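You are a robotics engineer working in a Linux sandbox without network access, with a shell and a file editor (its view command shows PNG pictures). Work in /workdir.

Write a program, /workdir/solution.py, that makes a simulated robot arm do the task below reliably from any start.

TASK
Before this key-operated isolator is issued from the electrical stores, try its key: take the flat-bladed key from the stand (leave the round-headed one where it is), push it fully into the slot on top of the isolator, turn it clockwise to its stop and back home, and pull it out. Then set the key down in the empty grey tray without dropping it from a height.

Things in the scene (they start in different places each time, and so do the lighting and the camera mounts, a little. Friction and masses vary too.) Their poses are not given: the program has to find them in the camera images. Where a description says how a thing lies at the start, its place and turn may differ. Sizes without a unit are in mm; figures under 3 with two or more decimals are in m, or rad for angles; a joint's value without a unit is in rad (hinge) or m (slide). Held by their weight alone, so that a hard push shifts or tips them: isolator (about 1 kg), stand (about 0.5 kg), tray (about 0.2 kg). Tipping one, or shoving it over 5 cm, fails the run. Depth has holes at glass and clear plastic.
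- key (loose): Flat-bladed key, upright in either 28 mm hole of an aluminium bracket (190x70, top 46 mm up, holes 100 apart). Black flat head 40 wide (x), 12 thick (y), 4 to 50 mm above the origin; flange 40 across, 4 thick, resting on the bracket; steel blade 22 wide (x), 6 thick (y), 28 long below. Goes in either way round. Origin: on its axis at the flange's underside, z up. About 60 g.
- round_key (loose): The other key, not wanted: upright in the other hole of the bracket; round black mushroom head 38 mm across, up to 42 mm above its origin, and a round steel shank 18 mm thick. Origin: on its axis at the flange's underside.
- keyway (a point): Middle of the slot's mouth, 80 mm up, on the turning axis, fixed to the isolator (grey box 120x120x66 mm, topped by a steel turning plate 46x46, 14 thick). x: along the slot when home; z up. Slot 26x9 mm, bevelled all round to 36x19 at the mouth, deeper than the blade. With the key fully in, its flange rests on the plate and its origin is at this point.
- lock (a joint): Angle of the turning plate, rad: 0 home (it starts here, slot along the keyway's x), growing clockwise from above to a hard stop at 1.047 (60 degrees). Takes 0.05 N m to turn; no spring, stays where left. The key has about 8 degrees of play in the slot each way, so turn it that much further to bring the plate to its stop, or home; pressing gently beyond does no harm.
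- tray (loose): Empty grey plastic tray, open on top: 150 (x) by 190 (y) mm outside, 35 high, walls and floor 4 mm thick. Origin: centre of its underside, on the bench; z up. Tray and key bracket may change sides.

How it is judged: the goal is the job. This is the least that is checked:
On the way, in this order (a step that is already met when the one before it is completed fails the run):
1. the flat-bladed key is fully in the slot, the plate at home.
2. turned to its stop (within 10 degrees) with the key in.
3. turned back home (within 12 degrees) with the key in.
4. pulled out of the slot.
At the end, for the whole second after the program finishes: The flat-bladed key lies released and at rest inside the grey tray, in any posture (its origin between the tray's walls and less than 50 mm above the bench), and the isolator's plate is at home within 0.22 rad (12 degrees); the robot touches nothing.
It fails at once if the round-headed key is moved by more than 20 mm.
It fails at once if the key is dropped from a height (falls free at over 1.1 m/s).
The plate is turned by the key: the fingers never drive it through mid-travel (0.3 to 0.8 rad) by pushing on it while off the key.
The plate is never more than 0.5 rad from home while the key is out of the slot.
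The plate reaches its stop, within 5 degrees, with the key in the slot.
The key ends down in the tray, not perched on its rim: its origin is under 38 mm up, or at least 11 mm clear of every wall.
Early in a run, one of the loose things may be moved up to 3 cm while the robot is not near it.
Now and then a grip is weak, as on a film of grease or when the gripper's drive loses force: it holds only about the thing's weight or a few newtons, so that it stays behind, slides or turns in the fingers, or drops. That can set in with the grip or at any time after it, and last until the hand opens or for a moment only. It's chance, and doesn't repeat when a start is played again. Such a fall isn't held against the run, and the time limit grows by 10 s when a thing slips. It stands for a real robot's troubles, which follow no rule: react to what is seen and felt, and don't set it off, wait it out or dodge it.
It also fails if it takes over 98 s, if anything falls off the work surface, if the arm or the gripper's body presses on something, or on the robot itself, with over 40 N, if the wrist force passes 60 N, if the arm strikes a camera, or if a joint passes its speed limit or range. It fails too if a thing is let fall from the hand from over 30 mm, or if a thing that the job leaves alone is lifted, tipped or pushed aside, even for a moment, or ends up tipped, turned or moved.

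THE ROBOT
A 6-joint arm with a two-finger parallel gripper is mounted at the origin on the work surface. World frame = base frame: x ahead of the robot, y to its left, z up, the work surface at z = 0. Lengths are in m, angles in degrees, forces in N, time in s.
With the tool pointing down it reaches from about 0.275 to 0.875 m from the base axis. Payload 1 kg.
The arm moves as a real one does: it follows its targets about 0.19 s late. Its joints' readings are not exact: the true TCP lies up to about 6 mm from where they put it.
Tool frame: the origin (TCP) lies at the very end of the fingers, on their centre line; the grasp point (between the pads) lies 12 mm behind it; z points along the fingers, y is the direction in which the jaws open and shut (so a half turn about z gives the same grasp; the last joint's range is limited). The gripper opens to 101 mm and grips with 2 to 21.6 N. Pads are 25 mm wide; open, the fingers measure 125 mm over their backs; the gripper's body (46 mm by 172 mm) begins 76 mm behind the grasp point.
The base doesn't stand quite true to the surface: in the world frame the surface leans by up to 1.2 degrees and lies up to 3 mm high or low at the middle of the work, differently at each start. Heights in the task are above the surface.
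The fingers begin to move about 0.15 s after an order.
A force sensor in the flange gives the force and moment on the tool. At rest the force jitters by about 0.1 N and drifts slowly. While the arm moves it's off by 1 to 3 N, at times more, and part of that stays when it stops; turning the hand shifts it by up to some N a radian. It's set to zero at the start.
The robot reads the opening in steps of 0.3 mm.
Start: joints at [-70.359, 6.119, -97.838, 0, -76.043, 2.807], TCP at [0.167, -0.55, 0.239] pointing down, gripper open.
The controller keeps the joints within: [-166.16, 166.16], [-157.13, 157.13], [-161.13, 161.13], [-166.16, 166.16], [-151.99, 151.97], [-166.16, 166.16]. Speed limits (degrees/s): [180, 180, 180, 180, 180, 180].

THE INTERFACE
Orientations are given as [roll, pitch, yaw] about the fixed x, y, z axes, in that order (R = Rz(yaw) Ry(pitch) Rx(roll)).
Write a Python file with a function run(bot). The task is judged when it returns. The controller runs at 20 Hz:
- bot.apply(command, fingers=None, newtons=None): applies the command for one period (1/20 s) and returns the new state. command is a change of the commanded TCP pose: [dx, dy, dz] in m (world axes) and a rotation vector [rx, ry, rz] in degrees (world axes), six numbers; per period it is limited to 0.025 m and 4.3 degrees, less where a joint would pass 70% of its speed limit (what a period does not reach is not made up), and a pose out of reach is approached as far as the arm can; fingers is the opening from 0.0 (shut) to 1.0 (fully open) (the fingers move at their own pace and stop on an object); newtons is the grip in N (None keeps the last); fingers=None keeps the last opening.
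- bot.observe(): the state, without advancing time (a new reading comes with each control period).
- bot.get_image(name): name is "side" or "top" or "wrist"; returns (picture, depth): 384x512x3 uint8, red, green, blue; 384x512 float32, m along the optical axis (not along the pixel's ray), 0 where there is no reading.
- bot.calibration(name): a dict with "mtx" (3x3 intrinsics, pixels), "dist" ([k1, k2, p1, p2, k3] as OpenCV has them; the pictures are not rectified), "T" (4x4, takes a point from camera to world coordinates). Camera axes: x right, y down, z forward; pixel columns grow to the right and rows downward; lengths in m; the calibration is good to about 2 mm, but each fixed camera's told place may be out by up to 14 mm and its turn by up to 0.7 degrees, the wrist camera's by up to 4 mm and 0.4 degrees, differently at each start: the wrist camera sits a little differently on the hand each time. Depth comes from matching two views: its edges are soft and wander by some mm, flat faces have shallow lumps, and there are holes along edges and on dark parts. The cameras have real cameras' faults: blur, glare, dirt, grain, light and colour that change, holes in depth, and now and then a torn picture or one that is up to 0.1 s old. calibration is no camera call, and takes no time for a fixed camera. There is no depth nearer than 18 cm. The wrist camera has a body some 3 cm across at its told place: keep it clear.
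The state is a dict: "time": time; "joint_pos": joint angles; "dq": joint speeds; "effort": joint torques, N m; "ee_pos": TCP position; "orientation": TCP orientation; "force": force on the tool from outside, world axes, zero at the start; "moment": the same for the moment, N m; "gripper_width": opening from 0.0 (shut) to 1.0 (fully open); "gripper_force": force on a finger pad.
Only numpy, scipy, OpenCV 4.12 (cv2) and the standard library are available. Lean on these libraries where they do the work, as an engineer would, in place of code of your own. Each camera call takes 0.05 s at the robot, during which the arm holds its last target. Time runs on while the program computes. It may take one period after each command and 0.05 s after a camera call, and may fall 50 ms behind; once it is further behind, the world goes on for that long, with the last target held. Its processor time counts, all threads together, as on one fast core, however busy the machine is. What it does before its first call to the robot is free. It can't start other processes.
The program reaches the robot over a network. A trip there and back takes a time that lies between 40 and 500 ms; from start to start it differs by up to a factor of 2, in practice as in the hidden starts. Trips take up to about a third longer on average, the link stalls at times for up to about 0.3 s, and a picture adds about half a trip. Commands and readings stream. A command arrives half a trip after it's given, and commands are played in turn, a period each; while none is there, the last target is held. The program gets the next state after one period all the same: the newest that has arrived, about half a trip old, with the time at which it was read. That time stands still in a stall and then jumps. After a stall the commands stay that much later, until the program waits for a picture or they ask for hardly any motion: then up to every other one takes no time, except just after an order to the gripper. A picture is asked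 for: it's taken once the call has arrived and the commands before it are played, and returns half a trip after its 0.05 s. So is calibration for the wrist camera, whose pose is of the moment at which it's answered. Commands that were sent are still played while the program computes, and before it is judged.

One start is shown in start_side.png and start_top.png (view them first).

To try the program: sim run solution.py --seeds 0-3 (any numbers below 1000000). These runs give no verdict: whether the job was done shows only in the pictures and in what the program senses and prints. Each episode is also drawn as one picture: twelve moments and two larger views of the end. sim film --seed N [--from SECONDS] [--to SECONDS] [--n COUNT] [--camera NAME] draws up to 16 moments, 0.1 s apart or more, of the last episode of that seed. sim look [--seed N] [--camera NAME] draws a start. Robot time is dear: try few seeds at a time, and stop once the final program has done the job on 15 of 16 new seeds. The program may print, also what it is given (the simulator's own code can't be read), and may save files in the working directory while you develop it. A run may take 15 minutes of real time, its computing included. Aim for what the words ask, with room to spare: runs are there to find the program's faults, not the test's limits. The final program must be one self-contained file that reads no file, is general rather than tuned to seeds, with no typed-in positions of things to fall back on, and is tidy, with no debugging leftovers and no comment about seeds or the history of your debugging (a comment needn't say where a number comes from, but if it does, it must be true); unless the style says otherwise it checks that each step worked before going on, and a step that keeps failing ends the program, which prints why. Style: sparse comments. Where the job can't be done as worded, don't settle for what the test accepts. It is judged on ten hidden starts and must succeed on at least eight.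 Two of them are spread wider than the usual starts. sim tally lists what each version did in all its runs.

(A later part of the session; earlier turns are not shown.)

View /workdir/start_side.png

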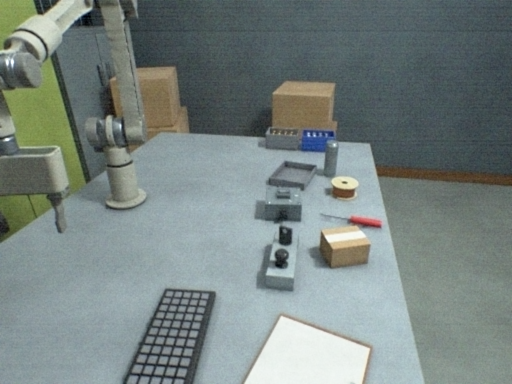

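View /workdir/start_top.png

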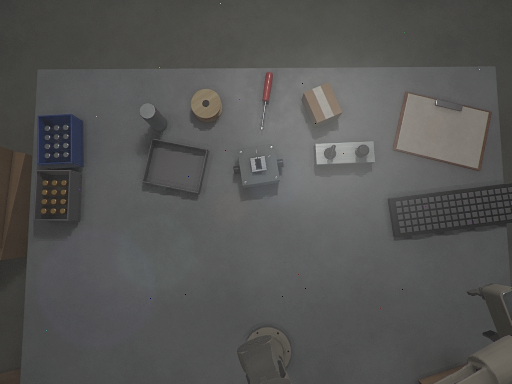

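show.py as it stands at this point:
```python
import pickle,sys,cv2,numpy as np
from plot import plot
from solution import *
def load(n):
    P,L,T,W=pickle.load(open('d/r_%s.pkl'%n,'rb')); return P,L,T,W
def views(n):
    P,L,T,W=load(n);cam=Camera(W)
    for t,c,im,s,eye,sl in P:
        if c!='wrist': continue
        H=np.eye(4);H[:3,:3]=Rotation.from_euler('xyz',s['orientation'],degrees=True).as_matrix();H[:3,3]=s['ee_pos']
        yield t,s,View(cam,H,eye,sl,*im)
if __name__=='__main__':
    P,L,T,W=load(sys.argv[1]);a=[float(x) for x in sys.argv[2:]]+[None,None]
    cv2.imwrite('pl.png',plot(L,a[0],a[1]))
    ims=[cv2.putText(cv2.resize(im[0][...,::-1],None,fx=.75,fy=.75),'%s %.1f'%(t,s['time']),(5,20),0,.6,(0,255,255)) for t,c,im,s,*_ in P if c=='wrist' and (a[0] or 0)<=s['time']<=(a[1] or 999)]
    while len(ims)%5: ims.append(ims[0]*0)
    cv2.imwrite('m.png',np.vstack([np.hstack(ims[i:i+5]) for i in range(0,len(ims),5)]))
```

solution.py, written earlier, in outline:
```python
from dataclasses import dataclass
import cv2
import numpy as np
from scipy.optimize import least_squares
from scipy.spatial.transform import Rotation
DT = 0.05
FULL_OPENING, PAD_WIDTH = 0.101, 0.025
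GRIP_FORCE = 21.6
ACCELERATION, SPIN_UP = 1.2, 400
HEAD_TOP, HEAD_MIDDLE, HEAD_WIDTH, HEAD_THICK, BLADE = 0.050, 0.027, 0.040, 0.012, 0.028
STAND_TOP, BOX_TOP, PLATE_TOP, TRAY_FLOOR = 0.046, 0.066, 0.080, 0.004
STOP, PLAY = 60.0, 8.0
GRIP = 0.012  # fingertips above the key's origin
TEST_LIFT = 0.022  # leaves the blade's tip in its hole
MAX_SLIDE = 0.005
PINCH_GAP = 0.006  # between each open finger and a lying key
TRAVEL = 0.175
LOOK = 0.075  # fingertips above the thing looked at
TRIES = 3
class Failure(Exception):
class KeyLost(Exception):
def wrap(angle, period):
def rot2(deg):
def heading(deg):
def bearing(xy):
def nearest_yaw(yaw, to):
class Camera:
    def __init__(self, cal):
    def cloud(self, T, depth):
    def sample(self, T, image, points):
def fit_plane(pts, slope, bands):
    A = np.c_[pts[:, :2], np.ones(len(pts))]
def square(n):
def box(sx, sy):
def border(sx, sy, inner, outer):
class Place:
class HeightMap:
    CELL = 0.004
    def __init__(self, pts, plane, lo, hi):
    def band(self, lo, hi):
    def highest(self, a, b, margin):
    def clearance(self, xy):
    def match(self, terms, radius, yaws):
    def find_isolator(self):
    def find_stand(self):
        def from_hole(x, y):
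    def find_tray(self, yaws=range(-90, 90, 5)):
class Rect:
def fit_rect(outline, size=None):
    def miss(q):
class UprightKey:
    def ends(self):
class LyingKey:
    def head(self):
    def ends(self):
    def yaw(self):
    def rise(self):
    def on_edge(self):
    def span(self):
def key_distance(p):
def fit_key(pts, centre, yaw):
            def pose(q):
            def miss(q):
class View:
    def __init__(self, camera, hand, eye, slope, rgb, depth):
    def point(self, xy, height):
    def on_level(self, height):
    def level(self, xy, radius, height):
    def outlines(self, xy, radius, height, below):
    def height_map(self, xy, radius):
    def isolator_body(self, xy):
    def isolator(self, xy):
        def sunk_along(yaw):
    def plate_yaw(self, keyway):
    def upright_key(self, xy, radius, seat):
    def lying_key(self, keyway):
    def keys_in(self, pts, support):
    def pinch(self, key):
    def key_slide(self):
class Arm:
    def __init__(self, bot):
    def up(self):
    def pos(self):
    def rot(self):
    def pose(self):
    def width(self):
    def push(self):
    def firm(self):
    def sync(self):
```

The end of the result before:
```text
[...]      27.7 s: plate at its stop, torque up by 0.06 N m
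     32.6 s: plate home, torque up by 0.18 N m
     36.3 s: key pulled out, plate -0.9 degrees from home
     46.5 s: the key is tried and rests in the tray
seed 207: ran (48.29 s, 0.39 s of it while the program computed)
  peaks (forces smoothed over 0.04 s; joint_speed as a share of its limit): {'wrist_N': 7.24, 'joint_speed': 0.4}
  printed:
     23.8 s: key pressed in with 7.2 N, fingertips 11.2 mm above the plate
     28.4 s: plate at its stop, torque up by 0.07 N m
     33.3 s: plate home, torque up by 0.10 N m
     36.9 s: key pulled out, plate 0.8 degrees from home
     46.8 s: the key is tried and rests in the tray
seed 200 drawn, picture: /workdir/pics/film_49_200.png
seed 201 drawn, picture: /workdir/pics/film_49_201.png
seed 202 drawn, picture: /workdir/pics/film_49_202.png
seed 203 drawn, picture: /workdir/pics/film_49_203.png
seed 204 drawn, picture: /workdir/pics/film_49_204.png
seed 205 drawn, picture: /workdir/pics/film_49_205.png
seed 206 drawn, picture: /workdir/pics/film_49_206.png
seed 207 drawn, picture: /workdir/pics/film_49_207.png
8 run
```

```bash
cd /workdir; python3 - <<'E'
from show import *
for n in (67909,4594):
    P,L,T,W=load(n)
    for t,s,v in views(n):
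        if t=='aim_at_key':
            k=v.upright_key(s['ee_pos'][:2],.14,.046);print(k,'stand',v.point(k.origin[:2],v.level(k.origin[:2],.04,.046))[2])
    g=[l for l in L if l[3]=='grip_head'];print(g[-1][0]['ee_pos'],g[-1][1],g[-1][0]['force'],g[0][0]['force'])
    for l in [l for l in L if l[3]=='insert'][40::4]: print('  ',l[0]['time'],l[0]['ee_pos'].round(4),l[1].round(4),l[0]['force'].round(1))
E
sim film --seed 200 --from 22.5 --to 33 --n 4 --camera wrist
```

```text
UprightKey(origin=array([ 0.43122488, -0.3099025 ,  0.04186537]), yaw=np.float64(-16.084528049908613), seat=0.046) stand 0.04246976824106961
UprightKey(origin=array([ 0.43117488, -0.31186106,  0.04246172]), yaw=np.float64(-14.379083668430098), seat=0.046) stand 0.042789700839737536
[ 0.43169322 -0.31169276  0.05434416] [ 0.43125054 -0.31201591  0.05442813] [ 0.65894069 -2.05320496  0.20185767] [-0.06029526 -1.69092156 -0.27291547]
   19.8167 [ 0.5161 -0.0857  0.1184] [ 0.5158 -0.086   0.113 ] [-0.5 -2.1  0.4]
   20.0 [ 0.5161 -0.0857  0.1156] [ 0.5158 -0.086   0.1098] [-0.2 -2.7 -0.3]
   20.1917 [ 0.5161 -0.0857  0.1127] [ 0.5157 -0.0859  0.1067] [ 0.5 -2.4  0.1]
   20.4167 [ 0.5161 -0.0856  0.1092] [ 0.5157 -0.0859  0.1035] [-0.  -1.9 -0.2]
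   20.6167 [ 0.516  -0.0857  0.106 ] [ 0.5157 -0.0859  0.1004] [ 0.1 -2.3  0.2]
   20.8083 [ 0.516  -0.0856  0.103 ] [ 0.5156 -0.0858  0.0972] [ 0.1 -2.4 -0.6]
   21.0167 [ 0.516  -0.0856  0.0997] [ 0.5156 -0.0858  0.0941] [ 0.4 -2.2 -0.3]
   21.2083 [ 0.5159 -0.0856  0.0967] [ 0.5156 -0.0858  0.0909] [ 0.2 -2.6 -0.1]
   21.4083 [ 0.5159 -0.0854  0.0935] [ 0.5156 -0.0857  0.0878] [-0.  -2.  -0.7]
   21.6167 [ 0.5166 -0.0855  0.0914] [ 0.5156 -0.0857  0.0862] [-0.4 -2.   2. ]
   21.8083 [ 0.5177 -0.0858  0.0913] [ 0.5156 -0.0857  0.0862] [-1.7 -2.1  7.6]
   22.0083 [ 0.5178 -0.0858  0.0913] [ 0.5156 -0.0857  0.0862] [-2.2 -2.   9.2]
   22.1833 [ 0.5185 -0.0859  0.0913] [ 0.5156 -0.0857  0.0862] [-1.7 -2.2  9.1]
   22.3833 [ 0.5185 -0.0859  0.0913] [ 0.5156 -0.0857  0.0862] [-1.7 -2.2  9.3]
UprightKey(origin=array([ 0.58034442, -0.26490419,  0.04378128]), yaw=np.float64(17.41525086612316), seat=0.046) stand 0.044130582260893204
UprightKey(origin=array([ 0.58090398, -0.2658585 ,  0.04327014]), yaw=np.float64(14.15580360804995), seat=0.046) stand 0.04394383818610123
[ 0.58097392 -0.26572122  0.05521812] [ 0.5807541  -0.26608063  0.05521517] [-3.77540916  1.21157189  0.16878271] [-4.06712788  1.39848921 -0.4990721 ]
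   19.875 [0.5833 0.0206 0.1203] [0.5832 0.0205 0.1154] [-2.   2.  -0.6]
   20.075 [0.5833 0.0206 0.1172] [0.5833 0.0205 0.1123] [-2.   1.6  0.1]
   20.275 [0.5834 0.0206 0.1142] [0.5833 0.0206 0.1091] [-1.8  2.1 -0.5]
   20.475 [0.5834 0.0206 0.111 ] [0.5833 0.0206 0.106 ] [-2.8  1.6 -0.1]
   20.65 [0.5834 0.0208 0.1083] [0.5833 0.0207 0.1029] [-2.3  1.6  0.1]
   20.8583 [0.5835 0.021  0.105 ] [0.5834 0.0208 0.0997] [-2.1  2.   0.1]
   21.0583 [0.5835 0.0211 0.1019] [0.5834 0.0208 0.0966] [-2.6  1.3 -0.3]
   21.275 [0.5835 0.0211 0.0985] [0.5834 0.0209 0.0934] [-2.7  1.1 -0.2]
   21.475 [0.5835 0.0212 0.0953] [0.5835 0.0209 0.091 ] [-2.6  1.6  0. ]
   21.675 [0.5844 0.0212 0.0938] [0.5835 0.0209 0.091 ] [-2.6  1.6  1.7]
   21.8667 [0.5844 0.0212 0.0938] [0.5835 0.0209 0.091 ] [-4.   1.7  5.3]
   22.0667 [0.5844 0.0213 0.0938] [0.5835 0.0209 0.091 ] [-4.1  1.5  6. ]
   22.25 [0.5844 0.0212 0.0938] [0.5835 0.0209 0.091 ] [-4.1  1.6  6. ]
picture: /workdir/pics/part_4_200.png
```

View /workdir/pics/part_4_200.png

```bash
cd /workdir; sim film --seed 200 --from 13 --to 24 --n 8 --camera wrist; sim film --seed 200 --from 23 --to 24 --n 1 --camera side
```

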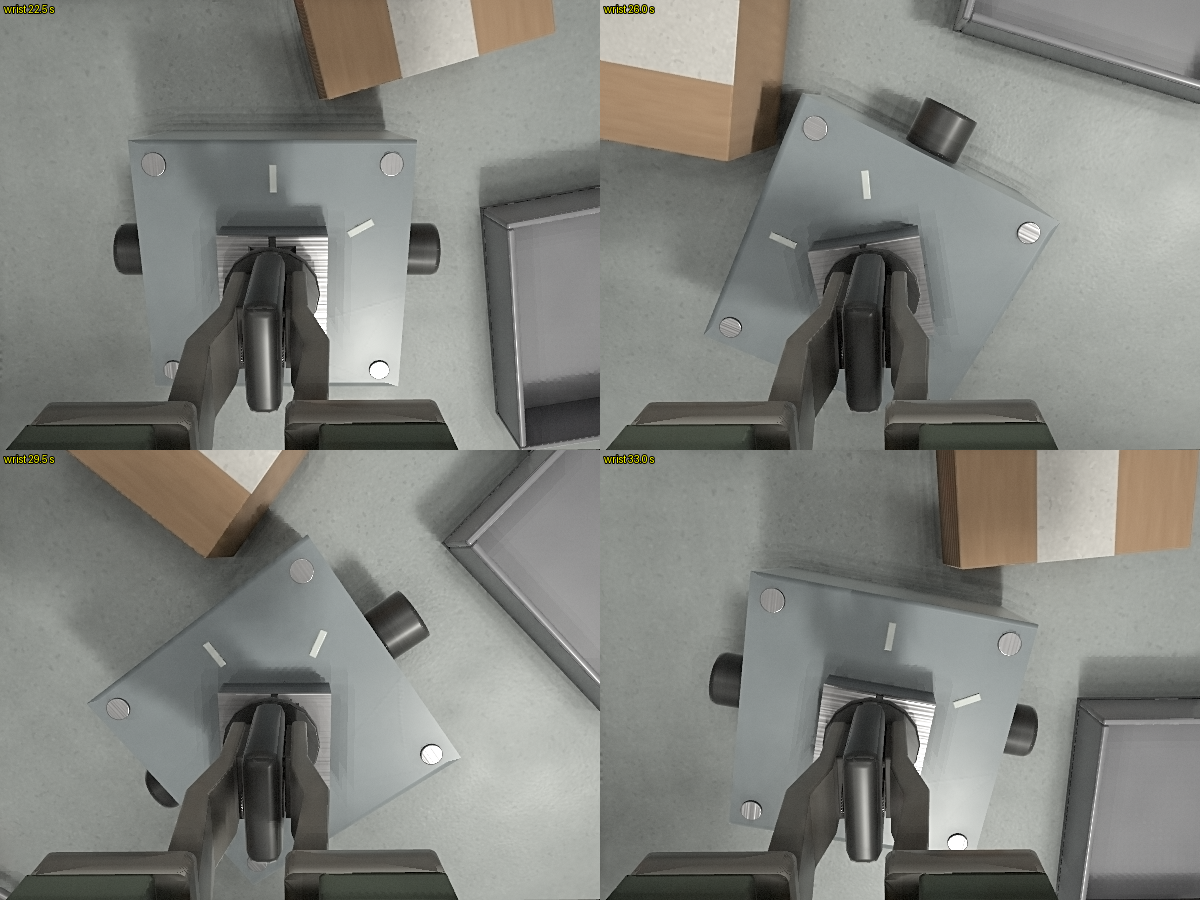

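```text
picture: /workdir/pics/part_5_200.png
picture: /workdir/pics/part_6_200.png
```

View /workdir/pics/part_5_200.png

```bash
cd /workdir; python3 - <<'E'
from show import *
P,L,T,W=load(67909)
for l in [l for l in L if l[3] in('grip_head','test_lift')][20::2]: print(l[3],l[0]['time'],l[0]['ee_pos'].round(4),l[1].round(4),l[0]['force'].round(1),round(l[0]['gripper_width']*101,1),l[0]['gripper_force'])
E
```

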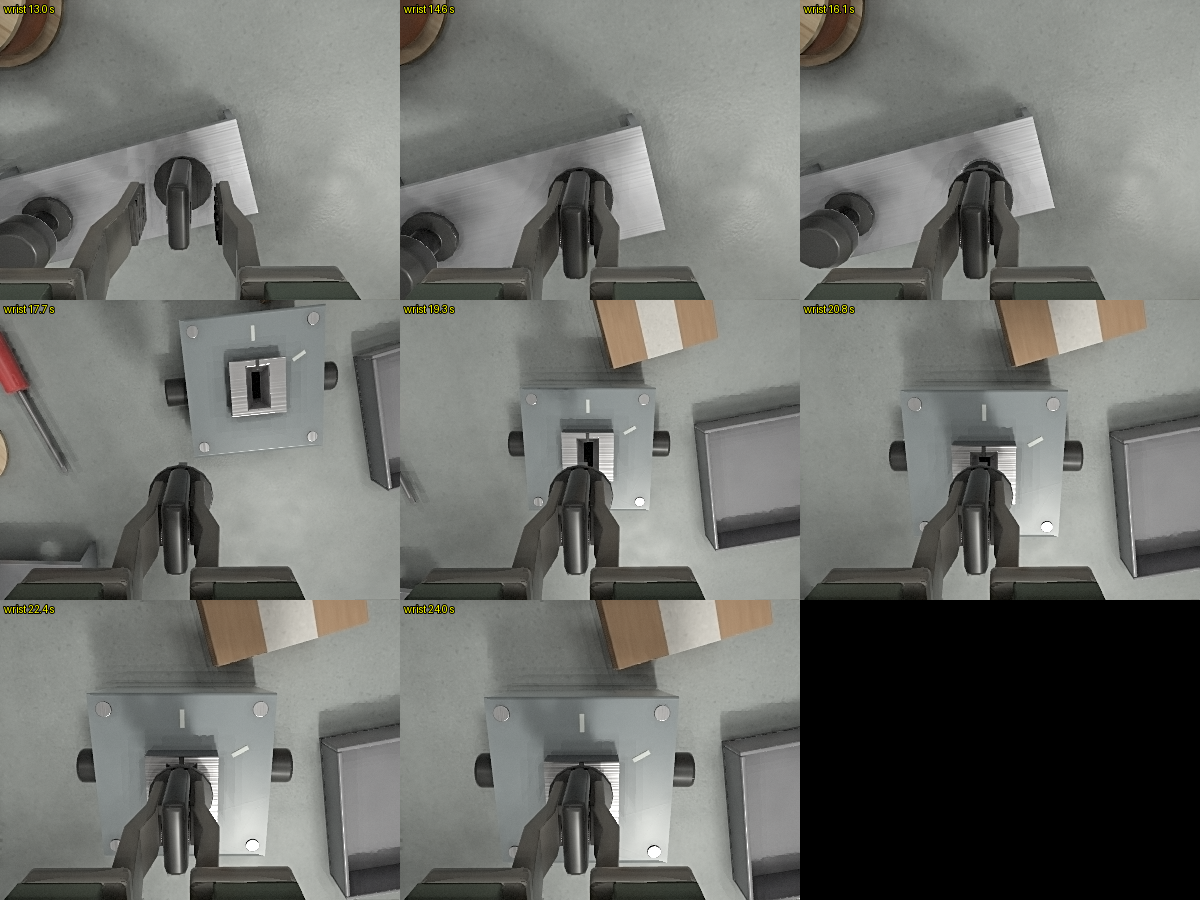

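```text
grip_head 11.6167 [ 0.4314 -0.3118  0.1043] [ 0.4315 -0.3124  0.0874] [ 0.7 -2.8 -0.1] 40.2 0.0
grip_head 11.7333 [ 0.4328 -0.3128  0.1029] [ 0.4315 -0.3123  0.0814] [ 0.6 -2.5  0.6] 39.8 0.0
grip_head 11.85 [ 0.4326 -0.3126  0.0975] [ 0.4314 -0.3122  0.0754] [ 0.  -2.8  0.7] 39.8 0.0
grip_head 11.95 [ 0.4319 -0.3121  0.0912] [ 0.4314 -0.3122  0.0694] [ 0.6 -2.4  0. ] 39.8 0.0
grip_head 12.0417 [ 0.4319 -0.3121  0.0858] [ 0.4313 -0.3121  0.0634] [ 1.2 -1.9  0. ] 39.8 0.0
grip_head 12.1333 [ 0.4318 -0.3121  0.0803] [ 0.4313 -0.312   0.0574] [ 0.8 -2.  -0.2] 39.8 0.0
grip_head 12.25 [ 0.4317 -0.3119  0.0733] [ 0.4313 -0.312   0.0544] [ 0.4 -2.9  0.3] 39.8 0.0
grip_head 12.35 [ 0.4317 -0.3119  0.0673] [ 0.4313 -0.312   0.0544] [ 1.5 -2.5  0.2] 39.8 0.0
grip_head 12.4417 [ 0.4317 -0.3119  0.0619] [ 0.4313 -0.312   0.0544] [ 0.5 -2.7  0.5] 39.8 0.0
grip_head 12.525 [ 0.4311 -0.3116  0.0574] [ 0.4313 -0.312   0.0544] [-0.2 -2.3 -0.3] 39.8 0.0
grip_head 12.625 [ 0.4311 -0.3115  0.0551] [ 0.4313 -0.312   0.0544] [ 0.4 -2.2 -0.1] 39.8 0.0
grip_head 12.7333 [ 0.4317 -0.312   0.055 ] [ 0.4313 -0.312   0.0544] [ 0.7 -2.1  0.3] 39.8 0.0
grip_head 12.85 [ 0.4316 -0.3119  0.0546] [ 0.4313 -0.312   0.0544] [ 0.7 -2.4  0.4] 39.8 0.0
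grip_head 12.9417 [ 0.4317 -0.3119  0.0546] [ 0.4313 -0.312   0.0544] [ 0.7 -2.2  0.3] 39.8 0.0
grip_head 12.9583 [ 0.4317 -0.3119  0.0546] [ 0.4313 -0.312   0.0544] [ 0.8 -2.1  0.5] 39.8 0.0
grip_head 13.1417 [ 0.4315 -0.3118  0.0543] [ 0.4313 -0.312   0.0544] [ 0.6 -1.9  0.3] 36.2 0.0
grip_head 13.25 [ 0.4316 -0.3117  0.0543] [ 0.4313 -0.312   0.0544] [ 0.6 -2.1  0.4] 22.1 0.0
grip_head 13.3333 [ 0.4315 -0.3117  0.0543] [ 0.4313 -0.312   0.0544] [ 0.3 -2.2  0.2] 12.1 21.59182369709015
grip_head 13.45 [ 0.4317 -0.3117  0.0543] [ 0.4313 -0.312   0.0544] [ 0.7 -2.1  0.4] 12.1 21.591897010803223
test_lift 13.525 [ 0.4317 -0.3117  0.0543] [ 0.4313 -0.312   0.0549] [ 0.7 -1.8  0.5] 12.1 21.59244418144226
test_lift 13.65 [ 0.4317 -0.3117  0.0543] [ 0.4313 -0.3121  0.0584] [ 0.5 -2.1  0.2] 12.1 21.592064201831818
test_lift 13.7333 [ 0.4316 -0.3117  0.0543] [ 0.4313 -0.3121  0.0639] [ 0.7 -2.   0.3] 12.1 21.592051684856415
test_lift 13.825 [ 0.4317 -0.3117  0.0543] [ 0.4314 -0.3122  0.0698] [ 0.6 -2.   0.5] 12.1 21.592233180999756
test_lift 13.9167 [ 0.4307 -0.311   0.0545] [ 0.4314 -0.3122  0.0745] [ 0.9 -2.2 -0.2] 12.1 21.59228414297104
test_lift 14.0167 [ 0.4298 -0.3104  0.057 ] [ 0.4314 -0.3122  0.0764] [ 0.4 -2.  -1.5] 12.1 21.59198820590973
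test_lift 14.15 [ 0.4309 -0.3111  0.065 ] [ 0.4314 -0.3122  0.0764] [ 0.5 -2.2 -1.1] 12.1 21.592002511024475
test_lift 14.25 [ 0.4317 -0.3116  0.0707] [ 0.4314 -0.3122  0.0764] [ 0.7 -2.1 -1. ] 12.1 21.5926730632782
test_lift 14.35 [ 0.432  -0.3118  0.0743] [ 0.4314 -0.3122  0.0764] [-0.1 -1.4 -0.6] 12.1 21.592490673065186
test_lift 14.4333 [ 0.4319 -0.3117  0.0754] [ 0.4314 -0.3122  0.0764] [-0.1 -1.9 -1.1] 12.1 21.59242272377014
test_lift 14.55 [ 0.4316 -0.3115  0.0756] [ 0.4314 -0.3122  0.0764] [-0.1 -2.2 -1. ] 12.1 12.149998247623444
test_lift 34.2167 [ 0.52   -0.0856  0.0913] [ 0.5156 -0.0857  0.0866] [-0.5 -2.   9.1] 12.1 21.60000890493393
test_lift 34.3083 [ 0.5201 -0.086   0.0913] [ 0.5156 -0.0857  0.0896] [ 0.  -2.5  8.6] 12.1 21.600983440876007
test_lift 34.3917 [ 0.5201 -0.0862  0.0913] [ 0.5156 -0.0858  0.0944] [-0.5 -3.   8. ] 12.1 21.601334810256958
test_lift 34.5167 [ 0.5201 -0.0863  0.0913] [ 0.5157 -0.0859  0.1001] [ 0.2 -3.4  7.3] 12.1 21.60152703523636
test_lift 34.6083 [ 0.52   -0.0863  0.0914] [ 0.5157 -0.0859  0.1055] [ 1.3 -3.3  4.3] 12.1 21.600977182388306
test_lift 34.6917 [ 0.5173 -0.0852  0.0914] [ 0.5157 -0.086   0.1096] [ 0.9 -2.5  0.5] 12.1 21.60009652376175
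test_lift 34.7917 [ 0.5162 -0.0855  0.0932] [ 0.5158 -0.086   0.1112] [ 2.9 -2.8 -1.7] 12.1 21.599956154823303
test_lift 34.9083 [ 0.5159 -0.0851  0.1005] [ 0.5158 -0.086   0.1112] [ 1.5 -2.5 -0.4] 12.1 21.59989356994629
test_lift 35.0167 [ 0.5159 -0.0853  0.1057] [ 0.5158 -0.086   0.1112] [ 1.6 -2.7 -0.7] 12.1 21.60004287958145
test_lift 35.1083 [ 0.5159 -0.0853  0.1087] [ 0.5158 -0.086   0.1112] [ 1.3 -3.2 -1.3] 12.1 21.600270867347717
test_lift 35.2 [ 0.5159 -0.0853  0.1099] [ 0.5158 -0.086   0.1112] [ 1.2 -3.  -0.7] 12.1 21.60003751516342
test_lift 35.2917 [ 0.5159 -0.0854  0.1103] [ 0.5158 -0.086   0.1112] [ 1.5 -2.8 -1.1] 12.1 21.600021421909332
```

```bash
cd /workdir; sim run solution.py --seeds 208-215; python3 - <<'E'
import cv2,glob,numpy as np
T=[]
for s in range(200,216):
    f=sorted(glob.glob(f'pics/film_*_{s}.png'))[-1];T.append(cv2.resize(cv2.imread(f)[675:],None,fx=.42,fy=.42,interpolation=cv2.INTER_AREA))
cv2.imwrite('m.png',np.vstack([np.hstack(T[i:i+4]) for i in range(0,16,4)]))
E
```

View /workdir/m.png

```text
seed 208: ran (50.73 s, 0.42 s of it while the program computed)
  peaks (forces smoothed over 0.04 s; joint_speed as a share of its limit): {'wrist_N': 8.14, 'joint_speed': 0.4}
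  printed:
     25.4 s: key pressed in with 5.9 N, fingertips 11.5 mm above the plate
     30.0 s: plate at its stop, torque up by 0.05 N m
     35.0 s: plate home, torque up by 0.11 N m
     38.7 s: key pulled out, plate 0.2 degrees from home
     49.2 s: the key is tried and rests in the tray
seed 209: ran (50.44 s, 0.43 s of it while the program computed)
  peaks (forces smoothed over 0.04 s; joint_speed as a share of its limit): {'wrist_N': 8.88, 'joint_speed': 0.44}
  printed:
     25.9 s: key pressed in with 6.1 N, fingertips 11.8 mm above the plate
     30.5 s: plate at its stop, torque up by 0.14 N m
     35.4 s: plate home, torque up by 0.10 N m
     39.0 s: key pulled out, plate -0.0 degrees from home
     48.9 s: the key is tried and rests in the tray
seed 210: ran (52.81 s, 0.41 s of it while the program computed)
  peaks (forces smoothed over 0.04 s; joint_speed as a share of its limit): {'wrist_N': 9.89, 'joint_speed': 0.37}
  printed:
     23.7 s: key pressed in with 7.0 N, fingertips 12.0 mm above the plate
     28.1 s: plate at its stop, torque up by 0.07 N m
     29.4 s: gripping the key again in the slot
     32.8 s: key pressed in with 5.9 N, fingertips 11.9 mm above the plate
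     37.3 s: plate home, torque up by 0.10 N m
     40.8 s: key pulled out, plate -0.4 degrees from home
     51.3 s: the key is tried and rests in the tray
seed 211: ran (46.9 s, 0.44 s of it while the program computed)
  peaks (forces smoothed over 0.04 s; joint_speed as a share of its limit): {'wrist_N': 9.75, 'joint_speed': 0.39}
  printed:
     22.9 s: key pressed in with 7.2 N, fingertips 12.0 mm above the plate
     27.4 s: plate at its stop, torque up by 0.13 N m
     32.3 s: plate home, torque up by 0.11 N m
     35.8 s: key pulled out, plate 0.2 degrees from home
     45.5 s: the key is tried and rests in the tray
seed 212: ran (45.53 s, 0.41 s of it while the program computed)
  peaks (forces smoothed over 0.04 s; joint_speed as a share of its limit): {'wrist_N': 6.57, 'joint_speed': 0.39}
  printed:
     22.0 s: key pressed in with 6.1 N, fingertips 11.7 mm above the plate
     26.5 s: plate at its stop, torque up by 0.08 N m
     31.4 s: plate home, torque up by 0.10 N m
     34.7 s: key pulled out, plate 0.9 degrees from home
     44.1 s: the key is tried and rests in the tray
seed 213: ran (47.13 s, 0.42 s of it while the program computed)
  peaks (forces smoothed over 0.04 s; joint_speed as a share of its limit): {'wrist_N': 7.57, 'joint_speed': 0.4}
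  printed:
     23.0 s: key pressed in with 6.5 N, fingertips 11.6 mm above the plate
     27.6 s: plate at its stop, torque up by 0.08 N m
     32.4 s: plate home, torque up by 0.13 N m
     36.0 s: key pulled out, plate 0.0 degrees from home
     45.6 s: the key is tried and rests in the tray
seed 214: ran (50.71 s, 0.39 s of it while the program computed)
  peaks (forces smoothed over 0.04 s; joint_speed as a share of its limit): {'wrist_N': 7.36, 'joint_speed': 0.38}
  printed:
     25.8 s: key pressed in with 7.6 N, fingertips 11.3 mm above the plate
     30.4 s: plate at its stop, torque up by 0.09 N m
     35.2 s: plate home, torque up by 0.13 N m
     39.0 s: key pulled out, plate 0.1 degrees from home
     49.2 s: the key is tried and rests in the tray
seed 215: ran (52.57 s, 0.38 s of it while the program computed)
  peaks (forces smoothed over 0.04 s; joint_speed as a share of its limit): {'wrist_N': 7.72, 'joint_speed': 0.39}
  printed:
     24.2 s: key pressed in with 7.6 N, fingertips 16.7 mm above the plate
     24.2 s: gripping the key again in the slot
     27.7 s: key pressed in with 6.5 N, fingertips 11.8 mm above the plate
     32.3 s: plate at its stop, torque up by 0.08 N m
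     37.2 s: plate home, torque up by 0.12 N m
     40.7 s: key pulled out, plate 0.7 degrees from home
     51.1 s: the key is tried and rests in the tray
seed 208 drawn, picture: /workdir/pics/film_57_208.png
seed 209 drawn, picture: /workdir/pics/film_57_209.png
seed 210 drawn, picture: /workdir/pics/film_57_210.png
seed 211 drawn, picture: /workdir/pics/film_57_211.png
seed 212 drawn, picture: /workdir/pics/film_57_212.png
seed 213 drawn, picture: /workdir/pics/film_57_213.png
seed 214 drawn, picture: /workdir/pics/film_57_214.png
seed 215 drawn, picture: /workdir/pics/film_57_215.png
8 run
```

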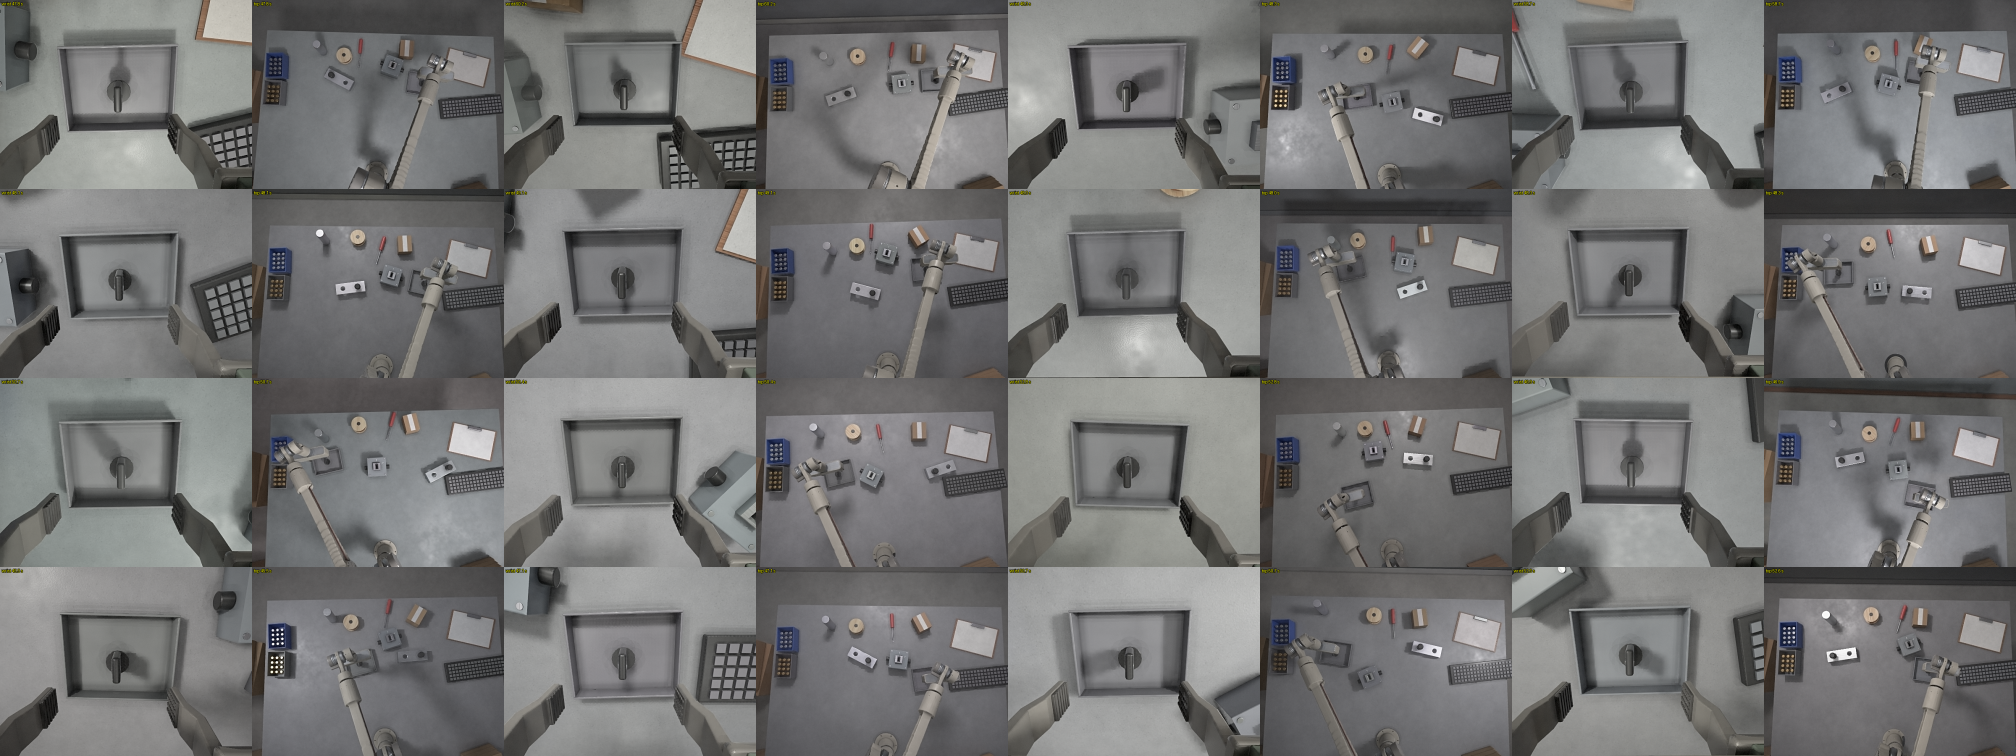

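```bash
cd /workdir; cat > mock.py <<'E'
from show import *
import solution as S, copy
class Bot:
    def __init__(s): s.p=np.array([.5,0,.2]);s.R=Rotation.from_euler('xyz',[180,0,0],degrees=True);s.t=0;s.w=1
    def observe(s): return dict(time=s.t,dq=np.zeros(6),ee_pos=s.p.copy(),orientation=s.R.as_euler('xyz',degrees=True),force=np.zeros(3),moment=np.zeros(3),gripper_width=s.w,gripper_force=21.6)
    def apply(s,c,fingers=None,newtons=None):
        assert np.linalg.norm(c[:3])<=.025 and np.linalg.norm(c[3:])<=4.3
        s.p=s.p+c[:3];s.R=Rotation.from_rotvec(c[3:],degrees=True)*s.R;s.t+=.05
        if fingers is not None: s.w=fingers or s.span/.101
        return s.observe()
P,L,T,W=load(15254);d=P[0][2][1];pts=Camera(T).cloud(T['T'],d)
def job(vs):
    b=Bot();b.span=.04;j=Job(b);j.map=HeightMap(pts,np.zeros(3),(.1,-.6),(.88,.6));j.keyway=np.array([.6578,.0292,.0791]);j.slot_yaw=-14.5
    j.isolator=Place(j.keyway[:2],0);j.tray=Place(np.array([.5,.3]),0);j.arm.lost_at=np.array([.55,-.16,.17]);it=iter(vs);j.look=lambda:next(it)
    for n in('grip_key_in_slot','try_key','set_down','insert','take_upright_key'): setattr(j,n,lambda *a,n=n:print('  ->',n))
    return j
V=list(views(15254))
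j=job([v for t,s,v in V if t in('search','pick_up_lying_key','stand_key_in_slot')]);j.recover();print(j.arm.pos,j.arm.yaw,j.arm.pitch)
j=job([v for t,s,v in V if t in('search','pick_up_lying_key')]);j.tried=True;j.recover()
j=job([v for t,s,v in views(78550)][-2:]);j.arm.lost_at=np.array([.5,-.27,.17]);j.recover()
V=list(views(15286));v=[v for t,s,v in V if t=='see_tray'][-1];j.tray=v.height_map(v.hand[:2,3],.18).find_tray();j.tray_floor=v.point(j.tray.xy,.004)
print('blade on rim counts as in tray:',j.in_tray(v.lying_key(j.keyway)))
E
python3 mock.py; sim tally | tail -15; grep -n "#" solution.py; mkdir -p dev; mv p0.py p1.py p2.py v?.py vis.py base.py t.py x.py edit.py s_v1.py drop.py harness.py mock.py show.py plot.py fp.py ik.py d keep m*.png pl*.png a.png b.png dev/; ls
```

```text
  1.2 s: key found lying at [ 0.603 -0.155  0.02 ]
version 1, p0.py: 3 runs, on seeds 2-4; peak wrist force 0 N, highest fall 0 mm, largest shift of a thing to be left alone 0 mm
version 2, p1.py: 4 runs, on seeds 3-6; peak wrist force 1 N, highest fall 0 mm, largest shift of a thing to be left alone 0 mm
version 3, p2.py: 3 runs, on seeds 5-7; peak wrist force 14 N, highest fall 0 mm, largest shift of a thing to be left alone 0 mm
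version 4, t.py: 6 runs, on seeds 6-11; peak wrist force 11 N, highest fall 0 mm, largest shift of a thing to be left alone 0 mm
version 5, t.py: 6 runs, on seeds 12-17; peak wrist force 2 N, highest fall 72 mm, largest shift of a thing to be left alone 4 mm
version 6, t.py: 4 runs, on seeds 12-15; peak wrist force 0 N, highest fall 0 mm, largest shift of a thing to be left alone 0 mm
version 7, t.py: 3 runs, on seeds 12-14; peak wrist force 21 N, highest fall 57 mm, largest shift of a thing to be left alone 26 mm
version 8, t.py: 3 runs, on seeds 12-14; peak wrist force 9 N, highest fall 57 mm, largest shift of a thing to be left alone 5 mm
version 9, t.py: 3 runs, on seeds 20-22; peak wrist force 6 N, highest fall 108 mm, largest shift of a thing to be left alone 0 mm
version 10, solution.py: 6 runs, on seeds 100-105; peak wrist force 9 N, highest fall 0 mm, largest shift of a thing to be left alone 0 mm
version 11, solution.py as it stands: 16 runs, on seeds 200-215; peak wrist force 10 N, highest fall 0 mm, largest shift of a thing to be left alone 0 mm
20:GRIP = 0.012  # fingertips above the key's origin
21:TEST_LIFT = 0.022  # leaves the blade's tip in its hole
23:PINCH_GAP = 0.006  # between each open finger and a lying key
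25:LOOK = 0.075  # fingertips above the thing looked at
58:# ---------------------------------------------------------------- seeing
181:    yaw: float  # of the long side
205:    seat: float  # height of its origin above the bench
216:    support: float  # world z of what it lies on
288:        self.blind = np.isin(labels, labels[-12:]).astype(np.uint8) & holes  # the hand is too near for depth
389:            # The flat faces alone part the key from a wall that it touches.
445:# ---------------------------------------------------------------- moving
579:# ---------------------------------------------------------------- the job
620:    # Finding things
698:    # The upright key
746:    # The lock
848:    # The tray
879:    # A dropped key
dev
pics
solution.py
start_side.png
start_top.png
Traceback (most recent call last):
  File "/workdir/mock.py", line 18, in <module>
    j=job([v for t,s,v in V if t in('search','pick_up_lying_key','stand_key_in_slot')]);j.recover();print(j.arm.pos,j.arm.yaw,j.arm.pitch)
                                                                                        ~~~~~~~~~^^
  File "/workdir/solution.py", line 1011, in recover
    self.stand_key_in_slot(key)
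    ~~~~~~~~~~~~~~~~~~~~~~^^^^^
  File "/workdir/solution.py", line 942, in stand_key_in_slot
    key, yaw = self.lay_out(key, side)
               ~~~~~~~~~~~~^^^^^^^^^^^
  File "/workdir/solution.py", line 935, in lay_out
    raise KeyLost("the key does not lie as it was laid")
solution.KeyLost: the key does not lie as it was laid
```

```bash
cd /workdir/dev; sed -i "s/^def job(vs):/few=pts[::4,::4].reshape(-1,3);few=few[(few[:,0]>.15)\&(few[:,0]<.75)\&(np.abs(few[:,1])<.5)];PL=fit_plane(few,np.zeros(2),(.03,.015,.008,.005))\n&/; s/HeightMap(pts,np.zeros(3)/HeightMap(pts,PL/; s/^V=list(views(15254))/&;print([(t,s['ee_pos'].round(2),s['orientation'][2].round()) for t,s,v in V if t in('search','pick_up_lying_key','stand_key_in_slot')],job([]).clear_spot(1))/" mock.py; PYTHONPATH=.. python3 -B mock.py; rm -rf ../__pycache__
```

```text
Traceback (most recent call last):
  File "/workdir/dev/mock.py", line 1, in <module>
    from show import *
  File "/workdir/dev/show.py", line 1, in <module>
    import pickle,sys,cv2,numpy as np
ModuleNotFoundError: No module named 'cv2'
```

```bash
cd /workdir/dev; PYTHONPATH=..:$PYTHONPATH python3 -B mock.py
```

```text
[('search', array([ 0.53, -0.17,  0.22]), np.float64(-18.0)), ('pick_up_lying_key', array([ 0.6 , -0.13,  0.17]), np.float64(-85.0)), ('stand_key_in_slot', array([0.47, 0.21, 0.15]), np.float64(89.0))] (array([0.46590818, 0.20743569]), np.int64(89))
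  1.2 s: key found lying at [ 0.603 -0.155  0.02 ]
  -> grip_key_in_slot
  -> try_key
  -> set_down
[0.65772593 0.02891361 0.16133042] 75.49999999999999 52.236478423731725
  1.2 s: key found lying at [ 0.603 -0.155  0.02 ]
  -> set_down
  1.4 s: key found upright at [ 0.5   -0.272  0.051]
  -> take_upright_key
  -> insert
  -> try_key
  -> set_down
blade on rim counts as in tray: False
```

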